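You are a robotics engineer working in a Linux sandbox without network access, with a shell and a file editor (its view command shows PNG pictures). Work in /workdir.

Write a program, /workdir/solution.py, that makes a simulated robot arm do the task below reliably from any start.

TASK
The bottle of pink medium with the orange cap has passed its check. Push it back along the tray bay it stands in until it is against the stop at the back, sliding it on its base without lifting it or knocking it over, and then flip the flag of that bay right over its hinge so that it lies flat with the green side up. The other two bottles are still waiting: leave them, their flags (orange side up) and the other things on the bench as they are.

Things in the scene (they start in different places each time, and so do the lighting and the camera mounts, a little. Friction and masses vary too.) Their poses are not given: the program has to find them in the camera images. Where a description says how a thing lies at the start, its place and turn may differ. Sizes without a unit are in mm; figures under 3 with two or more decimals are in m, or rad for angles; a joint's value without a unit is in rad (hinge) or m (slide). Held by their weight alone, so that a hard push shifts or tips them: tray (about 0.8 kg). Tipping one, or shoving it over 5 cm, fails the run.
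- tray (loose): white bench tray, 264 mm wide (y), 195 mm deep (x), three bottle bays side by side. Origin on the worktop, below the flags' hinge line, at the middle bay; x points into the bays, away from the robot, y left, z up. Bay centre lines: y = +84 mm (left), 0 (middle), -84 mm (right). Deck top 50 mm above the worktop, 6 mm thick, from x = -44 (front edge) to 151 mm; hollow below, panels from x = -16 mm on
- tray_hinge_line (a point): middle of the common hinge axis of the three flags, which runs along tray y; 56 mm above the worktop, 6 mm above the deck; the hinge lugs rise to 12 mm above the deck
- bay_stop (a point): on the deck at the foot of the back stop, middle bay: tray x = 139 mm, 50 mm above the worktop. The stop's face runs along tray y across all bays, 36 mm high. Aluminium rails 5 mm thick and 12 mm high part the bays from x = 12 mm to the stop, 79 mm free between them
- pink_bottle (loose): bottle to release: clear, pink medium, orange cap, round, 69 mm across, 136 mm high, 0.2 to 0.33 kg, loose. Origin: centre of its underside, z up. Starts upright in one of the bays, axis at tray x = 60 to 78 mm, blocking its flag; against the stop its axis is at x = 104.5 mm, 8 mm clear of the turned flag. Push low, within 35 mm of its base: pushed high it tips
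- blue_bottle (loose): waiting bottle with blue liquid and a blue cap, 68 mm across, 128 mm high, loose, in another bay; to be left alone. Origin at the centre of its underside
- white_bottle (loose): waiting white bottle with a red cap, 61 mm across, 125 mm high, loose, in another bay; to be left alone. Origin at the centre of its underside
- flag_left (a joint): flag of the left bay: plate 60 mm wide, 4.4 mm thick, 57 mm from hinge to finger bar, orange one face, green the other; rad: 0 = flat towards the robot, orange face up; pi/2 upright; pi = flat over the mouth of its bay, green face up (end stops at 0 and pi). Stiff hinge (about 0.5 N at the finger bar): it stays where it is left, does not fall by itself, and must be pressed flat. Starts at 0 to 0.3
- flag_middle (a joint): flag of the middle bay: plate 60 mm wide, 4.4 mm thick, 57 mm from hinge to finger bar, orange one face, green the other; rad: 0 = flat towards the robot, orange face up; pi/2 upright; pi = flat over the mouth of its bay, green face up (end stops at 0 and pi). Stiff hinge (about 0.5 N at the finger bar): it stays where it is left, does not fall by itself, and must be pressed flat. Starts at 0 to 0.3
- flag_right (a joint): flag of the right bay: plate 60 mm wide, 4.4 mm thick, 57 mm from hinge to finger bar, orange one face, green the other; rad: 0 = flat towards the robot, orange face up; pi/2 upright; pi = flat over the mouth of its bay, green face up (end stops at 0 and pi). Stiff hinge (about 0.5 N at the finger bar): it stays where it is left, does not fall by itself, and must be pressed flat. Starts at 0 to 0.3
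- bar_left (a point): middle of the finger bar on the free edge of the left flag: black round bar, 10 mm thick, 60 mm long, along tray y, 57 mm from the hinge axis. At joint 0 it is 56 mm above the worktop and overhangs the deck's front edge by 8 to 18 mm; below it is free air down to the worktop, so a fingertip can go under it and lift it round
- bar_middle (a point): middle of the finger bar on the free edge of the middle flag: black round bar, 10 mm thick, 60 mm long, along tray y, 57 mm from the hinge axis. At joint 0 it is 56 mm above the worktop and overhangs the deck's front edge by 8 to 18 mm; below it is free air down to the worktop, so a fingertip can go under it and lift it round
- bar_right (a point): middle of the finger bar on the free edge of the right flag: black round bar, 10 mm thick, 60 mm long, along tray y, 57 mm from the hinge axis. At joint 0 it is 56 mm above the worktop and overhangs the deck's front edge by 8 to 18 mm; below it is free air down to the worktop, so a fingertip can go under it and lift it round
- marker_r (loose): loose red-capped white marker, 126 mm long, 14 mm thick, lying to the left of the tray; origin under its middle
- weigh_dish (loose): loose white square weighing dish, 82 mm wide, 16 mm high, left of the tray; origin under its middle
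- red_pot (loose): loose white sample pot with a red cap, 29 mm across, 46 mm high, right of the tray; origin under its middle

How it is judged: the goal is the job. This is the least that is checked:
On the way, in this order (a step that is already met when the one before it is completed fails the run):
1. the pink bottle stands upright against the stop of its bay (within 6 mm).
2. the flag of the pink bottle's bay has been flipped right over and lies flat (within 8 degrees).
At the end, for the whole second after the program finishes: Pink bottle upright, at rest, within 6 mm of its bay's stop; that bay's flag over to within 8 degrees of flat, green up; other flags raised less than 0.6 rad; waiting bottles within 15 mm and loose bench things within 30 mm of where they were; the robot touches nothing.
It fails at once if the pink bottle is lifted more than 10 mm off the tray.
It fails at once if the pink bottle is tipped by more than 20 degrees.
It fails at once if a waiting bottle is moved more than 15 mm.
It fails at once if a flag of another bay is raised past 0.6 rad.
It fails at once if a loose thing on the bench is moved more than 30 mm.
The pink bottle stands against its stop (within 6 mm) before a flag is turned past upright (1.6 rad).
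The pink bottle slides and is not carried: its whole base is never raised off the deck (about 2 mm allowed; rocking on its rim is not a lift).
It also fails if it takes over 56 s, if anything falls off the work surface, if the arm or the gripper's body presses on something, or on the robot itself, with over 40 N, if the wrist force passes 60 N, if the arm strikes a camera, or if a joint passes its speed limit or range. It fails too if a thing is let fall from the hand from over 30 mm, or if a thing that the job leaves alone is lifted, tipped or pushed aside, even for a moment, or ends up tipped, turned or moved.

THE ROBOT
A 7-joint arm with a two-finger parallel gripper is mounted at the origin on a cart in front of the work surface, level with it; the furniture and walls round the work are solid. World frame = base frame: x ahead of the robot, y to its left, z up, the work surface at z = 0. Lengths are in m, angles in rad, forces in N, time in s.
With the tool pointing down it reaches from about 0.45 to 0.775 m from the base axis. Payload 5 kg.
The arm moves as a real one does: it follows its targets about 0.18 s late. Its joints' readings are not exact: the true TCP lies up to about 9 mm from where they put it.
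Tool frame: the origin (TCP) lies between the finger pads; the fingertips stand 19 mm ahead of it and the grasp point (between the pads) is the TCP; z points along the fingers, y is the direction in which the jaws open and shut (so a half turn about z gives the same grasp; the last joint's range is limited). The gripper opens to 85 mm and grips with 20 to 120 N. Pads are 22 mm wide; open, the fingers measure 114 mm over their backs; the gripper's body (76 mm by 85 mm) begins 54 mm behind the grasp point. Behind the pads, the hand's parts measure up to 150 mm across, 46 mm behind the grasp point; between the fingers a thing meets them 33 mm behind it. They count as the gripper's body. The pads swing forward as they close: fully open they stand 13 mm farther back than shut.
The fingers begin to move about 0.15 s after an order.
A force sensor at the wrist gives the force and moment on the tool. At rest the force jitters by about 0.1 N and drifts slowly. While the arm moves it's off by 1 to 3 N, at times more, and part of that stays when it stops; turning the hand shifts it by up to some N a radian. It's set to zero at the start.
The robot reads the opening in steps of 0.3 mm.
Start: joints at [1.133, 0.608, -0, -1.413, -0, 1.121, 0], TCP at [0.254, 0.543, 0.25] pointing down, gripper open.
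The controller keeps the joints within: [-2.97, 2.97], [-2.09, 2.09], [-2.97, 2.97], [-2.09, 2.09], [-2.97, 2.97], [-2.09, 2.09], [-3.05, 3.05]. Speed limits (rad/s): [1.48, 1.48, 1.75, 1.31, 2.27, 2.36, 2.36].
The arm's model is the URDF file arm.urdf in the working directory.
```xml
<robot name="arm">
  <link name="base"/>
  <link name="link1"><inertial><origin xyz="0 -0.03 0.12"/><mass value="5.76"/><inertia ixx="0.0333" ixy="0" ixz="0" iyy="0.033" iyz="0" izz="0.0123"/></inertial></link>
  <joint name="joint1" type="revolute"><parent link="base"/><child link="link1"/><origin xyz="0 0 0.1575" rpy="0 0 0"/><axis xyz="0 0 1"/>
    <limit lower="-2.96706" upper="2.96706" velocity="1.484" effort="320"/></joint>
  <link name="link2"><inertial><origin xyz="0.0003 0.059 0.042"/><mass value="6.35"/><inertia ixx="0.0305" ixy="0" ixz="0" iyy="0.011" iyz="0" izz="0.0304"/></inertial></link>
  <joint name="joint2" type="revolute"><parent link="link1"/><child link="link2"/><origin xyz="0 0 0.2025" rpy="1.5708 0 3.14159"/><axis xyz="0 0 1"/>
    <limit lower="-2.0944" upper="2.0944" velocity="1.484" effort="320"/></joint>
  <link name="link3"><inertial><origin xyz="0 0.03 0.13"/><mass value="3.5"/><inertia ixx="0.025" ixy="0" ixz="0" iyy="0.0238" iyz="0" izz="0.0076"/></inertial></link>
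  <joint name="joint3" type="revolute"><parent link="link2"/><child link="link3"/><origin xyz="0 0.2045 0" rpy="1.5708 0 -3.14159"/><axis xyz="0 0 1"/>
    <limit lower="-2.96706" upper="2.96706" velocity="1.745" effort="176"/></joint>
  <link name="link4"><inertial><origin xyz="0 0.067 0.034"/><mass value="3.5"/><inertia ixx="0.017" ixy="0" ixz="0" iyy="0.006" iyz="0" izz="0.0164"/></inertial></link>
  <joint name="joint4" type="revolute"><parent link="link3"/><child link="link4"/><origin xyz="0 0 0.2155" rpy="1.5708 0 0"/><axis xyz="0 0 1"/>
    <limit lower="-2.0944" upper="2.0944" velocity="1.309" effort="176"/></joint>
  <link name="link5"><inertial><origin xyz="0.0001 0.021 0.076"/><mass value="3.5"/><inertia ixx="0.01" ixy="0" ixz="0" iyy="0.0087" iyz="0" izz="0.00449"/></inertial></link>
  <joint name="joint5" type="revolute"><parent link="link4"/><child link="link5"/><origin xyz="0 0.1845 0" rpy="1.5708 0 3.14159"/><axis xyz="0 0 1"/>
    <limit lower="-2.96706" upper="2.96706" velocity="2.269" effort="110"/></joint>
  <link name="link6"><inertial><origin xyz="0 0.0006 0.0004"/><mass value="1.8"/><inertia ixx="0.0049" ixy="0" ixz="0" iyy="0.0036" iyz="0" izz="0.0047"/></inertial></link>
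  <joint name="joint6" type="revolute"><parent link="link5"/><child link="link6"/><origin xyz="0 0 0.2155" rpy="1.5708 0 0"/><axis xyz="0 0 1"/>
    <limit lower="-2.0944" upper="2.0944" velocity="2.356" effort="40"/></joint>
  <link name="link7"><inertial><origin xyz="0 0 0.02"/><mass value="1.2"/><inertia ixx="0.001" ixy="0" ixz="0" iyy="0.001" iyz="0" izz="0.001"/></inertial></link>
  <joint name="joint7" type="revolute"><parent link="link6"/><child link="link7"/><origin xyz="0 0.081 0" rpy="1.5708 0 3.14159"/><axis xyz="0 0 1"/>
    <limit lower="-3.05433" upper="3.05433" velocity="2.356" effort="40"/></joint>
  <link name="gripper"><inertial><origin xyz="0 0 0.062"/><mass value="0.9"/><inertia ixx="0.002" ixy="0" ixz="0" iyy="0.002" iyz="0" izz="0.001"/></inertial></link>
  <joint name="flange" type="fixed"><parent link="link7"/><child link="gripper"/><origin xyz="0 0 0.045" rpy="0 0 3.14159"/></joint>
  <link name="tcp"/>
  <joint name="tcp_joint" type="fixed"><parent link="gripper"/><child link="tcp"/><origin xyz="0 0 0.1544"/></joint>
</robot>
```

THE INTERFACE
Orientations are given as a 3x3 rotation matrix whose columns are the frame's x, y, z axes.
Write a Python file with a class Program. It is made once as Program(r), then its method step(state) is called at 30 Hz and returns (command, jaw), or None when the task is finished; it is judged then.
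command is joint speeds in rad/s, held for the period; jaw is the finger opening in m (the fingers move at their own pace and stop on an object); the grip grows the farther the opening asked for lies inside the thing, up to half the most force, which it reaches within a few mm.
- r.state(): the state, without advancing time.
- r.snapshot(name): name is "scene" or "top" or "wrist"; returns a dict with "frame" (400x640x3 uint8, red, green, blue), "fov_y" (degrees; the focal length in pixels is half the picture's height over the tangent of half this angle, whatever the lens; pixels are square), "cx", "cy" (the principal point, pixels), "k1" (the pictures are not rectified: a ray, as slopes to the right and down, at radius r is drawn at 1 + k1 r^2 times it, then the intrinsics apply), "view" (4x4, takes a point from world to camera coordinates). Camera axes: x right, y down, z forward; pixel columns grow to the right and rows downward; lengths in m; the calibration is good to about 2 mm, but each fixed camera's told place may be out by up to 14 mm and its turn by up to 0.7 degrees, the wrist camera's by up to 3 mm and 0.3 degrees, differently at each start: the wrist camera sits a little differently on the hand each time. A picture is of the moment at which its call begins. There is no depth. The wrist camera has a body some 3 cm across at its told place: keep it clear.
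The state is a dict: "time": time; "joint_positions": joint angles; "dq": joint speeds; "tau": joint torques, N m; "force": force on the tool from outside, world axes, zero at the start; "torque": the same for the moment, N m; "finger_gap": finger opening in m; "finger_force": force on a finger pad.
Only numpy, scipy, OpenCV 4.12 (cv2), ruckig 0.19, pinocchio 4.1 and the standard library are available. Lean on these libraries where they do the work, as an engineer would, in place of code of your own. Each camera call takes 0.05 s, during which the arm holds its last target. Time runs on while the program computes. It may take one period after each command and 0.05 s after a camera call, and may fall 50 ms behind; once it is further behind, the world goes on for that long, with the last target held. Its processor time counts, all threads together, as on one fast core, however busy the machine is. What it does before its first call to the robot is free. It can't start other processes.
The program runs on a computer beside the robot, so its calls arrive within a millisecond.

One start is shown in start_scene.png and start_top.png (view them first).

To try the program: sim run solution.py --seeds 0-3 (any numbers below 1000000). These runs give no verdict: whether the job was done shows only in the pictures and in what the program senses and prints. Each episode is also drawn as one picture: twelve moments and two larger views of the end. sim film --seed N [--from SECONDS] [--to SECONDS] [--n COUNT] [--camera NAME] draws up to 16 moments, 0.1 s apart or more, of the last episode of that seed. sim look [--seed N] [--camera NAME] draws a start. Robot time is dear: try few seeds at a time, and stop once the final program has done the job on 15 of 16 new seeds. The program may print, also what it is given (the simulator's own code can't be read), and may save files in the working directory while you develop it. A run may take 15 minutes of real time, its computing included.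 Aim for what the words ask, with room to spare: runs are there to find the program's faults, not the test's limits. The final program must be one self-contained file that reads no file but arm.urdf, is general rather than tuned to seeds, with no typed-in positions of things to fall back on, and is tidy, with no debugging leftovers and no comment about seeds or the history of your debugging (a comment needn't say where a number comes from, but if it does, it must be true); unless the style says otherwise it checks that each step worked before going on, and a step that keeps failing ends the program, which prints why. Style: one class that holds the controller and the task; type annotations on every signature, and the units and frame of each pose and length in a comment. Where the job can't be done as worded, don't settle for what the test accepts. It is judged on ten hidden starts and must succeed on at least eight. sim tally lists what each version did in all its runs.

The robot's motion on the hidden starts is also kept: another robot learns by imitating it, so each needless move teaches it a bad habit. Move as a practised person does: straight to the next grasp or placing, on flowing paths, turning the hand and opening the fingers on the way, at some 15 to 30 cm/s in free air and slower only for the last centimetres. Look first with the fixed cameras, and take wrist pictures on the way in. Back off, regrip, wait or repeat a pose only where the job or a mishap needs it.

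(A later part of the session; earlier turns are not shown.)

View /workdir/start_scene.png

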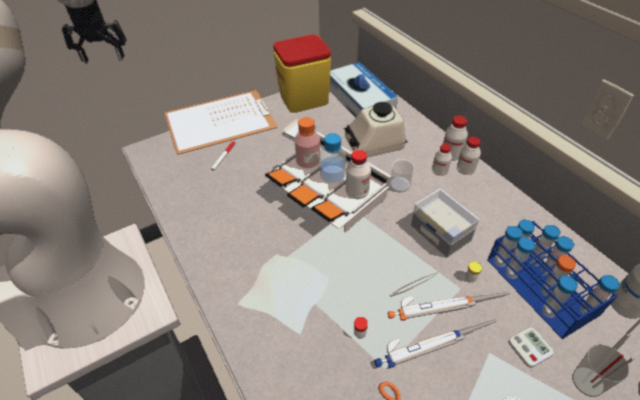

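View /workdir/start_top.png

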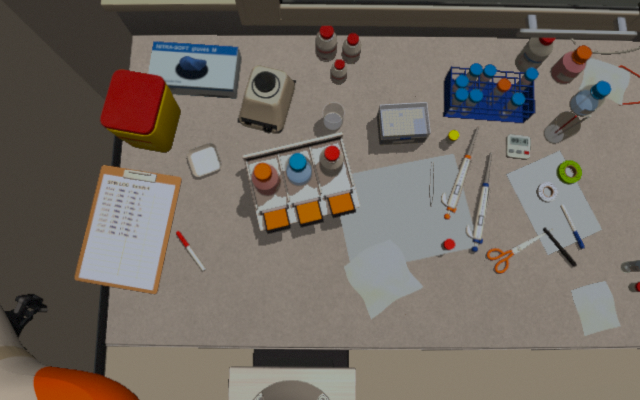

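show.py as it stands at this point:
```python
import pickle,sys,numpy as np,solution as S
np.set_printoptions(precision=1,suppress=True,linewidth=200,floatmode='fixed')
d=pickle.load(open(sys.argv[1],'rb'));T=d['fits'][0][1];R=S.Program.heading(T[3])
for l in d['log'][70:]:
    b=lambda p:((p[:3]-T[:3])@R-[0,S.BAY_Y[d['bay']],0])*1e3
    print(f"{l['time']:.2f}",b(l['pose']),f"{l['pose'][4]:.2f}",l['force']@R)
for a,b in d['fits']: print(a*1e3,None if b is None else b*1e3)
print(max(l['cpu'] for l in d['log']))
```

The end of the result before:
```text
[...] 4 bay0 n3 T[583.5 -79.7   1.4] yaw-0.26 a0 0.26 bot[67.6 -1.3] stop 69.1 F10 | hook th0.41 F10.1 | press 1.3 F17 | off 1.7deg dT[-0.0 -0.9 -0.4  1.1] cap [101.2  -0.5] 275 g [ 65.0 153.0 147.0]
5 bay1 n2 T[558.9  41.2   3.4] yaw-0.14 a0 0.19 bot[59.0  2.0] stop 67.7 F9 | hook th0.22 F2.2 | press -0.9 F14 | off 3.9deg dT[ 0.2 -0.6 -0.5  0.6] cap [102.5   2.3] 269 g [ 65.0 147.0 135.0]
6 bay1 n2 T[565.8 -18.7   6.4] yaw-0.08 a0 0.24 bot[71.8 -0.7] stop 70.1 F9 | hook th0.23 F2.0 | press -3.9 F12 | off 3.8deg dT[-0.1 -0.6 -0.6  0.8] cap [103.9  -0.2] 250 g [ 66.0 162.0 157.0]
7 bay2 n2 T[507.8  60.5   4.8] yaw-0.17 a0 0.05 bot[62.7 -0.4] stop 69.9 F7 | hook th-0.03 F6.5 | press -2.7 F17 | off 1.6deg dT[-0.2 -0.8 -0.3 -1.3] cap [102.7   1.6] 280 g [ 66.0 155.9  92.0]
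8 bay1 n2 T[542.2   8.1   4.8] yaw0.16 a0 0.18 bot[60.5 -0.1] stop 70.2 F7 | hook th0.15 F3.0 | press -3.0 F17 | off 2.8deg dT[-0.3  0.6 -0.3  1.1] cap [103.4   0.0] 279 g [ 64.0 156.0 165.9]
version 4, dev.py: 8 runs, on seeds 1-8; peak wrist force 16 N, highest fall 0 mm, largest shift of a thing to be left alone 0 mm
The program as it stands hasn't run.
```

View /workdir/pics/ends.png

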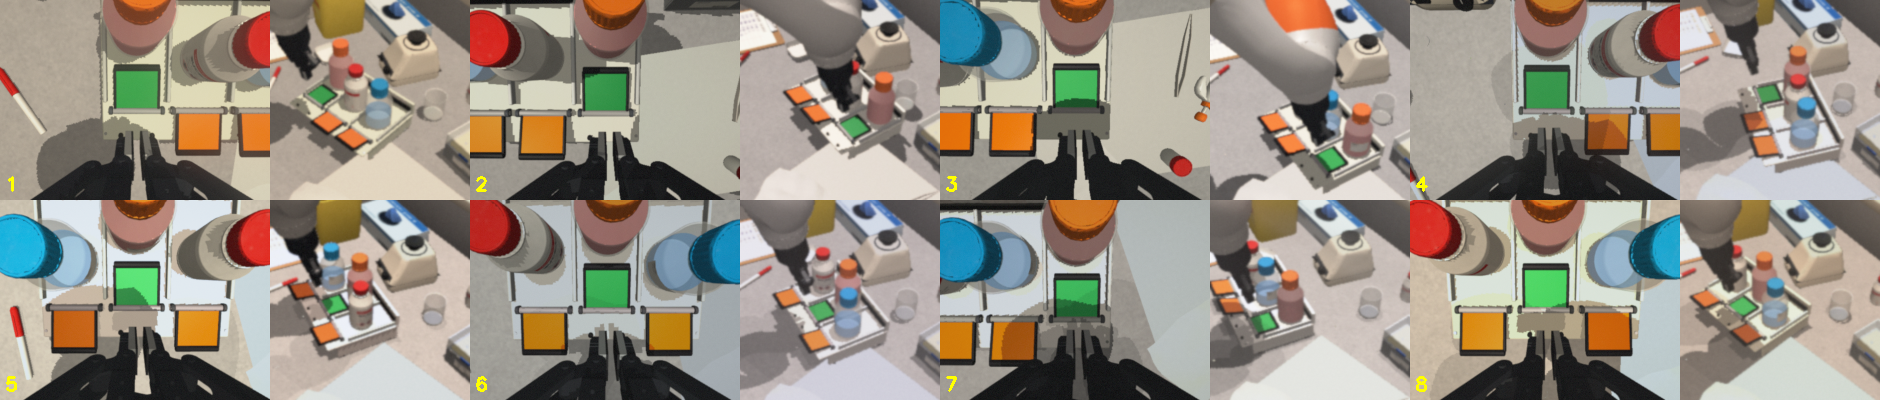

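```bash
cd /workdir; grep -E "^seed . *:|log" run1.txt | paste - -; for s in 2 4 7; do k=$(grep -A6 "^seed $s:" run1.txt | grep -m1 log | awk '{print $2}'); python3 show.py data/r$k.pkl > /tmp/s$s; tail -4 /tmp/s$s; done; paste <(awk '$1>6.6&&$1<8.9' /tmp/s2) <(awk '$1>5.9&&$1<8.2' /tmp/s4) <(awk '$1>6.3&&$1<8.6' /tmp/s7) | tr -s ' '
```

```text
seed 1: ran (11.25 s)	    log 13146
seed 2: ran (15.03 s)	    log 51251
seed 3: ran (12.12 s)	    log 95151
seed 4: ran (13.97 s)	    log 77366
seed 5: ran (10.92 s)	    log 28329
seed 6: ran (11.42 s)	    log 79435
seed 7: ran (11.78 s)	    log 1231
seed 8: ran (11.52 s)	    log 62927
[586.0 -57.6   0.0  61.3] [580.3 -67.2   3.5  41.4 114.2 260.9 242.1]
[581.5 -67.1   3.5  41.4] None
[581.5 -67.1   3.5  41.4] [ 580.1  -66.4    2.7   41.9  120.5  263.0 3103.5]
0.010892100000000016
[ 561.6  -74.1    0.0 -269.2] [ 583.5  -79.7    1.4 -257.8  259.4   40.3    0.0]
[ 582.3  -79.4    1.4 -257.8] None
[ 582.3  -79.4    1.4 -257.8] [ 583.4  -80.6    1.0 -256.7 3111.1   43.1  167.1]
0.008559090000000047
10.33 [ 10.4   0.1 143.3] 0.20 [-0.2 -0.4  0.0]
[ 500.7   61.7    0.0 -164.1] [ 507.8   60.5    4.8 -171.1  174.3  277.1   53.3]
[ 507.5   60.5    4.8 -171.1] [ 507.6   59.7    4.5 -172.4  178.0  277.5 3114.5]
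0.009282389999999974
6.63 [-54.9 -0.2 97.3] 0.43 [-1.9 -1.1 0.5]	5.93 [-63.8 0.0 95.5] 0.40 [-0.7 -0.1 0.4]	6.33 [-68.7 0.0 76.7] -0.02 [-0.6 -0.2 1.9]
6.67 [-58.9 -0.2 95.8] 0.42 [-1.6 -0.9 -0.2]	5.97 [-66.8 0.0 93.3] 0.39 [0.3 0.1 0.4]	6.37 [-70.5 -0.0 72.7] -0.03 [-0.2 0.1 1.6]
6.70 [-62.2 -0.2 94.0] 0.41 [0.0 0.4 0.1]	6.00 [-69.2 0.1 90.7] 0.38 [-0.4 -0.3 1.2]	6.40 [-71.9 0.0 68.1] -0.04 [ 0.5 -0.3 0.9]
6.73 [-65.0 -0.2 91.7] 0.40 [0.9 0.1 0.6]	6.03 [-71.1 0.1 87.4] 0.38 [ 0.2 -0.1 0.8]	6.43 [-73.0 0.0 62.9] -0.04 [0.6 0.5 1.2]
6.77 [-67.3 -0.2 88.9] 0.39 [0.9 0.4 1.0]	6.07 [-72.5 0.0 83.5] 0.37 [0.1 0.6 1.0]	6.47 [-73.7 0.1 57.4] -0.04 [-0.1 0.6 0.5]
6.80 [-69.1 -0.2 85.5] 0.39 [1.0 0.5 1.1]	6.10 [-73.4 0.1 79.1] 0.37 [-0.7 1.0 1.3]	6.50 [-74.2 0.0 51.9] -0.04 [-0.6 0.1 0.4]
6.83 [-70.3 -0.2 81.5] 0.38 [ 0.4 -0.3 1.8]	6.13 [-73.7 0.1 74.3] 0.37 [-0.2 0.7 -0.4]	6.53 [-74.4 0.0 46.6] -0.04 [-0.6 -0.4 -0.3]
6.87 [-71.1 -0.2 76.9] 0.38 [ 0.1 -0.0 2.2]	6.17 [-73.6 0.0 69.2] 0.37 [-0.3 0.6 -0.9]	6.57 [-74.5 0.0 41.7] -0.04 [-0.6 0.1 -0.6]
6.90 [-71.3 -0.2 72.0] 0.38 [-0.8 -0.5 1.2]	6.20 [-73.0 0.1 64.3] 0.37 [-0.2 1.6 0.2]	6.60 [-74.3 0.0 37.3] -0.04 [ 0.2 -1.0 -0.5]
6.93 [-71.0 -0.2 67.0] 0.38 [-0.1 -0.1 1.3]	6.23 [-72.0 0.0 59.7] 0.38 [-0.2 0.5 -0.9]	6.63 [-73.8 0.0 33.6] -0.04 [ 0.9 -0.4 0.3]
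6.97 [-70.3 -0.1 62.1] 0.39 [-0.2 -0.5 -0.2]	6.27 [-70.7 0.0 55.6] 0.38 [-0.5 -0.1 -1.5]	6.67 [-73.1 0.0 30.6] -0.04 [-0.4 -0.1 -0.5]
7.00 [-69.3 -0.1 57.6] 0.39 [ 0.7 -0.5 -0.8]	6.30 [-69.3 -0.0 52.1] 0.39 [-0.7 0.0 -1.1]	6.70 [-72.2 0.0 28.4] -0.03 [-0.5 -0.5 -1.4]
7.03 [-68.0 -0.1 53.7] 0.40 [-0.3 0.5 -1.0]	6.33 [-67.9 -0.0 49.5] 0.40 [-1.1 0.2 -1.6]	6.73 [-71.2 0.1 27.0] -0.03 [-0.9 -1.1 -1.5]
7.07 [-66.6 -0.0 50.4] 0.40 [-0.5 0.1 -1.3]	6.37 [-66.4 -0.1 47.6] 0.40 [-0.6 0.4 -1.5]	6.77 [-70.3 -0.0 26.3] -0.03 [-0.1 -0.6 -1.4]
7.10 [-65.1 0.0 47.8] 0.41 [-0.2 0.0 -0.8]	6.40 [-65.0 -0.1 46.6] 0.41 [ 0.5 0.2 -1.1]	6.80 [-69.4 -0.0 26.4] -0.02 [-0.3 -0.8 -1.0]
7.13 [-63.6 0.1 46.2] 0.42 [ 0.9 -0.2 -1.3]	6.43 [-63.7 -0.1 46.3] 0.41 [-0.4 0.1 -2.2]	6.83 [-68.5 -0.0 27.0] -0.02 [ 0.1 -0.7 -1.2]
7.17 [-62.2 -0.0 45.3] 0.42 [ 0.4 -0.1 -1.1]	6.47 [-62.5 -0.1 46.7] 0.42 [-0.2 -0.1 -1.9]	6.87 [-67.8 -0.0 28.2] -0.02 [-0.3 -0.3 -0.5]
7.20 [-60.9 0.0 45.2] 0.43 [-0.1 -0.3 -1.3]	6.50 [-61.5 -0.1 47.7] 0.42 [-0.3 0.9 -1.3]	6.90 [-67.0 -0.0 29.8] -0.02 [-0.0 -0.2 -0.6]
7.23 [-59.8 0.0 45.7] 0.43 [-0.4 -0.3 -0.8]	6.53 [-60.6 -0.1 49.1] 0.42 [ 0.6 0.7 -1.1]	6.93 [-66.4 -0.0 31.6] -0.01 [-0.5 -0.8 -0.6]
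7.27 [-58.8 0.0 46.8] 0.43 [-0.3 -0.7 -0.0]	6.57 [-59.7 -0.1 50.8] 0.43 [ 0.1 1.1 -0.5]	6.97 [-65.7 0.0 33.6] -0.01 [-0.6 -0.5 0.5]
7.30 [-57.9 0.1 48.3] 0.44 [ 0.1 -0.3 -0.2]	6.60 [-58.8 -0.1 52.7] 0.43 [ 0.0 0.8 -0.6]	7.00 [-65.1 -0.0 35.8] -0.01 [-0.1 -0.5 -0.2]
7.33 [-57.1 0.0 50.1] 0.44 [-0.5 0.2 -1.0]	6.63 [-58.1 -0.1 54.8] 0.43 [ 0.3 0.2 -0.5]	7.03 [-64.6 0.0 38.0] -0.01 [-1.1 0.3 0.2]
7.37 [-56.3 0.0 52.0] 0.44 [-0.6 0.2 -0.2]	6.67 [-57.3 -0.0 57.0] 0.43 [ 0.3 0.2 -0.2]	7.07 [-64.1 -0.0 40.2] -0.01 [-4.2 -0.2 -0.4]
7.40 [-55.6 -0.0 54.1] 0.44 [-0.3 -0.1 -0.5]	6.70 [-56.6 -0.0 59.2] 0.43 [ 0.2 0.2 -1.2]	7.10 [-63.7 -0.1 42.5] -0.01 [-5.4 0.4 0.1]
7.43 [-54.9 -0.1 56.4] 0.44 [-1.7 -0.8 -0.1]	6.73 [-55.9 -0.1 61.4] 0.44 [-3.4 1.8 -0.3]	7.13 [-63.4 -0.0 44.9] -0.01 [-6.5 0.1 0.2]
7.47 [-54.3 -0.0 58.5] 0.45 [-3.3 -0.5 -0.1]	6.77 [-55.1 -0.1 63.6] 0.44 [-4.6 1.1 -0.1]	7.17 [-62.9 -0.0 47.3] -0.01 [-6.3 0.1 -0.2]
7.50 [-53.6 0.0 60.7] 0.45 [-4.2 -0.3 0.2]	6.80 [-54.3 -0.1 65.7] 0.44 [-6.7 1.7 0.5]	7.20 [-62.4 0.0 50.0] -0.00 [-5.9 -0.0 0.4]
7.53 [-52.9 0.0 62.9] 0.45 [-5.0 -0.7 1.1]	6.83 [-53.4 -0.1 68.0] 0.44 [-7.3 1.6 1.5]	7.23 [-61.7 -0.0 52.9] -0.00 [-5.4 -0.0 0.8]
7.57 [-52.1 0.0 65.2] 0.45 [-5.9 -0.2 1.7]	6.87 [-52.3 -0.0 70.4] 0.45 [-10.1 1.4 2.4]	7.27 [-60.8 0.0 56.0] 0.00 [-2.4 0.4 0.4]
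7.60 [-51.1 0.0 67.5] 0.45 [-6.6 -0.5 2.3]	6.90 [-50.9 -0.1 72.9] 0.45 [-8.9 2.5 3.5]	7.30 [-59.7 0.0 59.3] 0.01 [-0.5 0.2 0.2]
7.63 [-49.9 0.1 70.0] 0.46 [-8.0 -0.5 2.5]	6.93 [-49.4 -0.0 75.1] 0.46 [-1.8 1.3 5.3]	7.33 [-58.4 0.1 62.7] 0.01 [ 0.1 0.3 -1.0]
7.67 [-48.5 0.1 72.5] 0.46 [-4.8 -0.2 1.0]	6.97 [-49.0 -0.1 75.7] 0.46 [-1.4 -0.2 2.2]	7.37 [-57.1 0.0 66.1] 0.01 [-0.5 0.5 -0.7]
7.70 [-46.9 -0.0 74.9] 0.46 [-1.0 0.6 3.9]	7.00 [-49.6 0.0 75.3] 0.45 [ 0.8 0.3 -0.3]	7.40 [-55.6 0.0 69.4] 0.02 [-0.6 -0.2 -1.5]
7.73 [-46.6 0.0 75.4] 0.47 [-0.5 0.5 1.5]	7.03 [-50.5 0.0 74.8] 0.45 [ 0.1 0.5 -1.0]	7.43 [-53.9 -0.0 72.6] 0.03 [-0.8 -0.9 -0.5]
7.77 [-47.1 -0.1 75.0] 0.46 [-0.3 0.0 -0.5]	7.07 [-51.5 -0.0 74.7] 0.45 [-0.2 -0.1 -1.2]	7.47 [-52.1 -0.0 75.8] 0.03 [-0.3 -0.8 -0.6]
7.80 [-48.1 -0.1 74.4] 0.46 [-0.5 -0.1 -0.8]	7.10 [-52.7 -0.0 75.3] 0.44 [-0.1 0.1 -1.7]	7.50 [-50.1 -0.0 78.8] 0.04 [-1.3 -0.4 -0.5]
7.83 [-49.2 0.0 74.3] 0.46 [-0.5 -1.2 -1.5]	7.13 [-54.0 -0.1 76.5] 0.44 [ 0.7 0.3 -2.0]	7.53 [-48.0 -0.0 81.6] 0.05 [-1.2 -0.2 -0.1]
7.87 [-50.3 0.0 74.8] 0.45 [-1.0 -0.3 -1.5]	7.17 [-55.4 -0.1 78.5] 0.43 [ 0.2 0.2 -1.8]	7.57 [-45.7 0.0 84.3] 0.05 [-0.4 -0.1 0.5]
7.90 [-51.7 0.1 76.0] 0.45 [-1.3 -1.0 -1.5]	7.20 [-57.0 -0.1 81.1] 0.42 [-0.2 0.1 -1.8]	7.60 [-43.3 -0.0 86.8] 0.06 [-0.3 1.0 0.4]
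7.93 [-53.0 0.1 78.0] 0.44 [-0.8 -0.6 -1.6]	7.23 [-58.8 -0.1 84.4] 0.41 [-0.2 -0.2 -1.5]	7.63 [-40.7 0.0 89.2] 0.07 [-0.0 0.6 -0.6]
7.97 [-54.6 0.1 80.5] 0.43 [-0.3 -0.8 -1.3]	7.27 [-60.8 -0.1 88.3] 0.40 [-0.1 1.0 -0.9]	7.67 [-38.1 0.0 91.4] 0.08 [-0.6 0.9 -1.0]
8.00 [-56.5 0.1 83.7] 0.42 [-0.3 -0.1 -0.5]	7.30 [-63.1 -0.0 92.7] 0.39 [ 1.5 0.6 -0.6]	7.70 [-35.3 -0.0 93.3] 0.09 [-0.4 0.4 -0.0]
8.03 [-58.5 0.1 87.4] 0.41 [-0.7 0.4 -1.0]	7.33 [-65.5 0.0 97.7] 0.37 [ 0.8 1.3 -0.3]	7.73 [-32.4 0.0 95.2] 0.10 [-0.1 0.1 -0.0]
8.07 [-60.8 -0.0 91.7] 0.39 [-1.3 0.4 0.1]	7.37 [-68.0 0.1 102.9] 0.36 [ 0.3 0.2 -0.8]	7.77 [-29.5 0.0 96.8] 0.11 [-0.8 -0.3 1.3]
8.10 [-63.2 -0.1 96.5] 0.38 [ 0.8 -0.6 1.2]	7.40 [-70.6 0.2 108.3] 0.34 [-0.1 0.3 0.1]	7.80 [-26.5 -0.0 98.2] 0.12 [-1.2 0.2 1.8]
8.13 [-65.7 -0.1 101.7] 0.36 [-0.3 -0.0 0.2]	7.43 [-73.0 0.2 113.7] 0.32 [-0.2 0.9 -0.2]	7.83 [-23.5 0.0 99.5] 0.13 [-0.8 -0.1 0.2]
8.17 [-68.3 -0.2 107.0] 0.34 [ 0.1 -1.5 0.1]	7.47 [-75.5 0.2 118.9] 0.30 [0.2 1.4 1.0]	7.87 [-20.3 0.0 100.5] 0.14 [-0.5 0.6 1.8]
8.20 [-70.8 -0.3 112.2] 0.32 [-0.0 -0.9 0.9]	7.50 [-77.7 0.2 123.8] 0.29 [-0.5 -0.1 1.4]	7.90 [-17.1 -0.0 101.4] 0.15 [-1.0 0.1 0.8]
8.23 [-73.2 -0.2 117.3] 0.31 [-0.2 -0.2 1.0]	7.53 [-79.8 0.2 128.3] 0.27 [0.4 1.0 1.3]	7.93 [-13.9 0.0 102.1] 0.17 [-0.9 -0.2 0.4]
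8.27 [-75.5 -0.3 122.1] 0.29 [-0.6 -0.1 0.2]	7.57 [-81.7 0.2 132.4] 0.26 [0.3 0.1 1.9]	7.97 [-10.6 -0.0 102.5] 0.18 [-0.8 -0.6 2.1]
8.30 [-77.6 -0.3 126.5] 0.27 [-0.3 0.5 1.0]	7.60 [-83.4 0.2 135.9] 0.25 [0.3 1.1 2.3]	8.00 [ -7.4 0.0 102.8] 0.19 [-1.1 -0.7 2.0]
8.33 [-79.5 -0.3 130.5] 0.26 [ 0.1 -0.1 1.4]	7.63 [-84.9 0.2 138.9] 0.23 [-0.2 1.2 1.3]	8.03 [ -4.2 0.0 102.8] 0.20 [-0.9 -1.0 1.2]
8.37 [-81.2 -0.2 134.0] 0.25 [-0.3 -0.3 1.2]	7.67 [-86.0 0.1 141.4] 0.23 [0.5 1.5 1.1]	8.07 [ -0.9 -0.0 102.6] 0.21 [-1.5 0.1 1.3]
8.40 [-82.6 -0.2 137.0] 0.23 [ 0.7 -0.1 1.0]	7.70 [-87.0 0.1 143.4] 0.22 [0.9 0.9 1.2]	8.10 [ 2.5 0.0 102.3] 0.22 [-1.3 0.2 0.9]
8.43 [-83.8 -0.1 139.5] 0.23 [ 0.6 -0.9 0.7]	7.73 [-87.7 0.0 144.9] 0.21 [0.4 0.3 1.0]	8.13 [ 5.7 0.0 101.6] 0.23 [-1.4 0.5 1.5]
8.47 [-84.7 -0.1 141.4] 0.22 [ 1.1 -1.1 1.0]	7.77 [-88.2 0.0 146.0] 0.21 [0.7 0.2 0.8]	8.17 [ 8.9 0.0 100.7] 0.24 [-1.6 -0.2 0.3]
8.50 [-85.5 -0.1 142.9] 0.21 [ 0.3 -1.0 0.5]	7.80 [-88.7 0.0 146.8] 0.21 [ 0.9 0.7 -0.0]	8.20 [12.0 0.0 99.5] 0.25 [-0.5 0.0 0.7]
8.53 [-86.0 -0.0 143.9] 0.21 [0.5 0.0 0.7]	7.88 [-89.3 0.0 147.8] 0.20 [1.3 0.9 0.2]	8.23 [15.1 0.0 98.1] 0.26 [ 0.8 -0.1 1.1]
8.57 [-86.4 -0.1 144.7] 0.21 [ 0.1 -0.5 0.0]	7.92 [-89.4 -0.0 148.0] 0.20 [0.1 1.0 0.0]	8.27 [18.1 0.1 96.5] 0.27 [ 0.4 -0.5 1.6]
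8.65 [-87.1 -0.0 145.7] 0.20 [ 0.1 -0.5 0.1]	7.95 [-89.2 -0.1 148.2] 0.20 [-0.2 1.2 -0.1]	8.30 [21.0 0.0 94.7] 0.28 [-0.2 -0.5 1.2]
8.68 [-87.1 0.0 146.0] 0.20 [-0.1 -0.2 0.1]	7.98 [-88.8 0.0 148.3] 0.20 [-0.2 1.2 -0.1]	8.33 [23.7 0.1 92.5] 0.29 [0.2 0.3 0.4]
8.72 [-87.0 0.1 146.1] 0.20 [-0.2 -0.3 -0.2]	8.02 [-88.0 -0.0 148.3] 0.21 [-0.3 0.7 0.4]	8.37 [26.3 0.0 90.1] 0.30 [ 0.7 -0.5 -0.5]
8.75 [-86.5 -0.0 146.3] 0.20 [-0.0 -0.3 -0.5]	8.05 [-87.1 -0.0 148.4] 0.21 [0.1 0.5 0.2]	8.40 [28.7 0.1 87.5] 0.31 [-0.5 -0.1 0.7]
8.78 [-85.7 0.0 146.3] 0.21 [-0.3 -0.5 -0.2]	8.08 [-85.7 -0.0 148.4] 0.21 [-0.4 0.0 -0.4]	8.43 [30.8 0.0 84.8] 0.31 [-0.5 0.1 0.8]
8.82 [-84.8 0.0 146.3] 0.21 [-0.2 -0.8 0.0]	8.12 [-83.8 -0.0 148.4] 0.22 [-0.4 0.3 -0.4]	8.47 [32.6 0.0 82.0] 0.32 [0.4 0.6 0.5]
8.85 [-83.5 0.0 146.4] 0.21 [-0.9 -0.3 0.4]	8.15 [-81.5 -0.1 148.3] 0.22 [-0.3 -0.7 0.7]	8.50 [34.1 0.1 79.4] 0.33 [0.2 0.0 0.3]
8.88 [-81.6 0.0 146.4] 0.22 [-1.0 -0.2 0.0]	8.18 [-78.4 -0.0 148.2] 0.23 [-0.2 -0.7 -0.1]	8.53 [35.3 0.0 77.1] 0.33 [-0.1 -0.1 0.3]
		8.57 [36.1 0.0 75.2] 0.33 [0.3 0.1 0.1]
```

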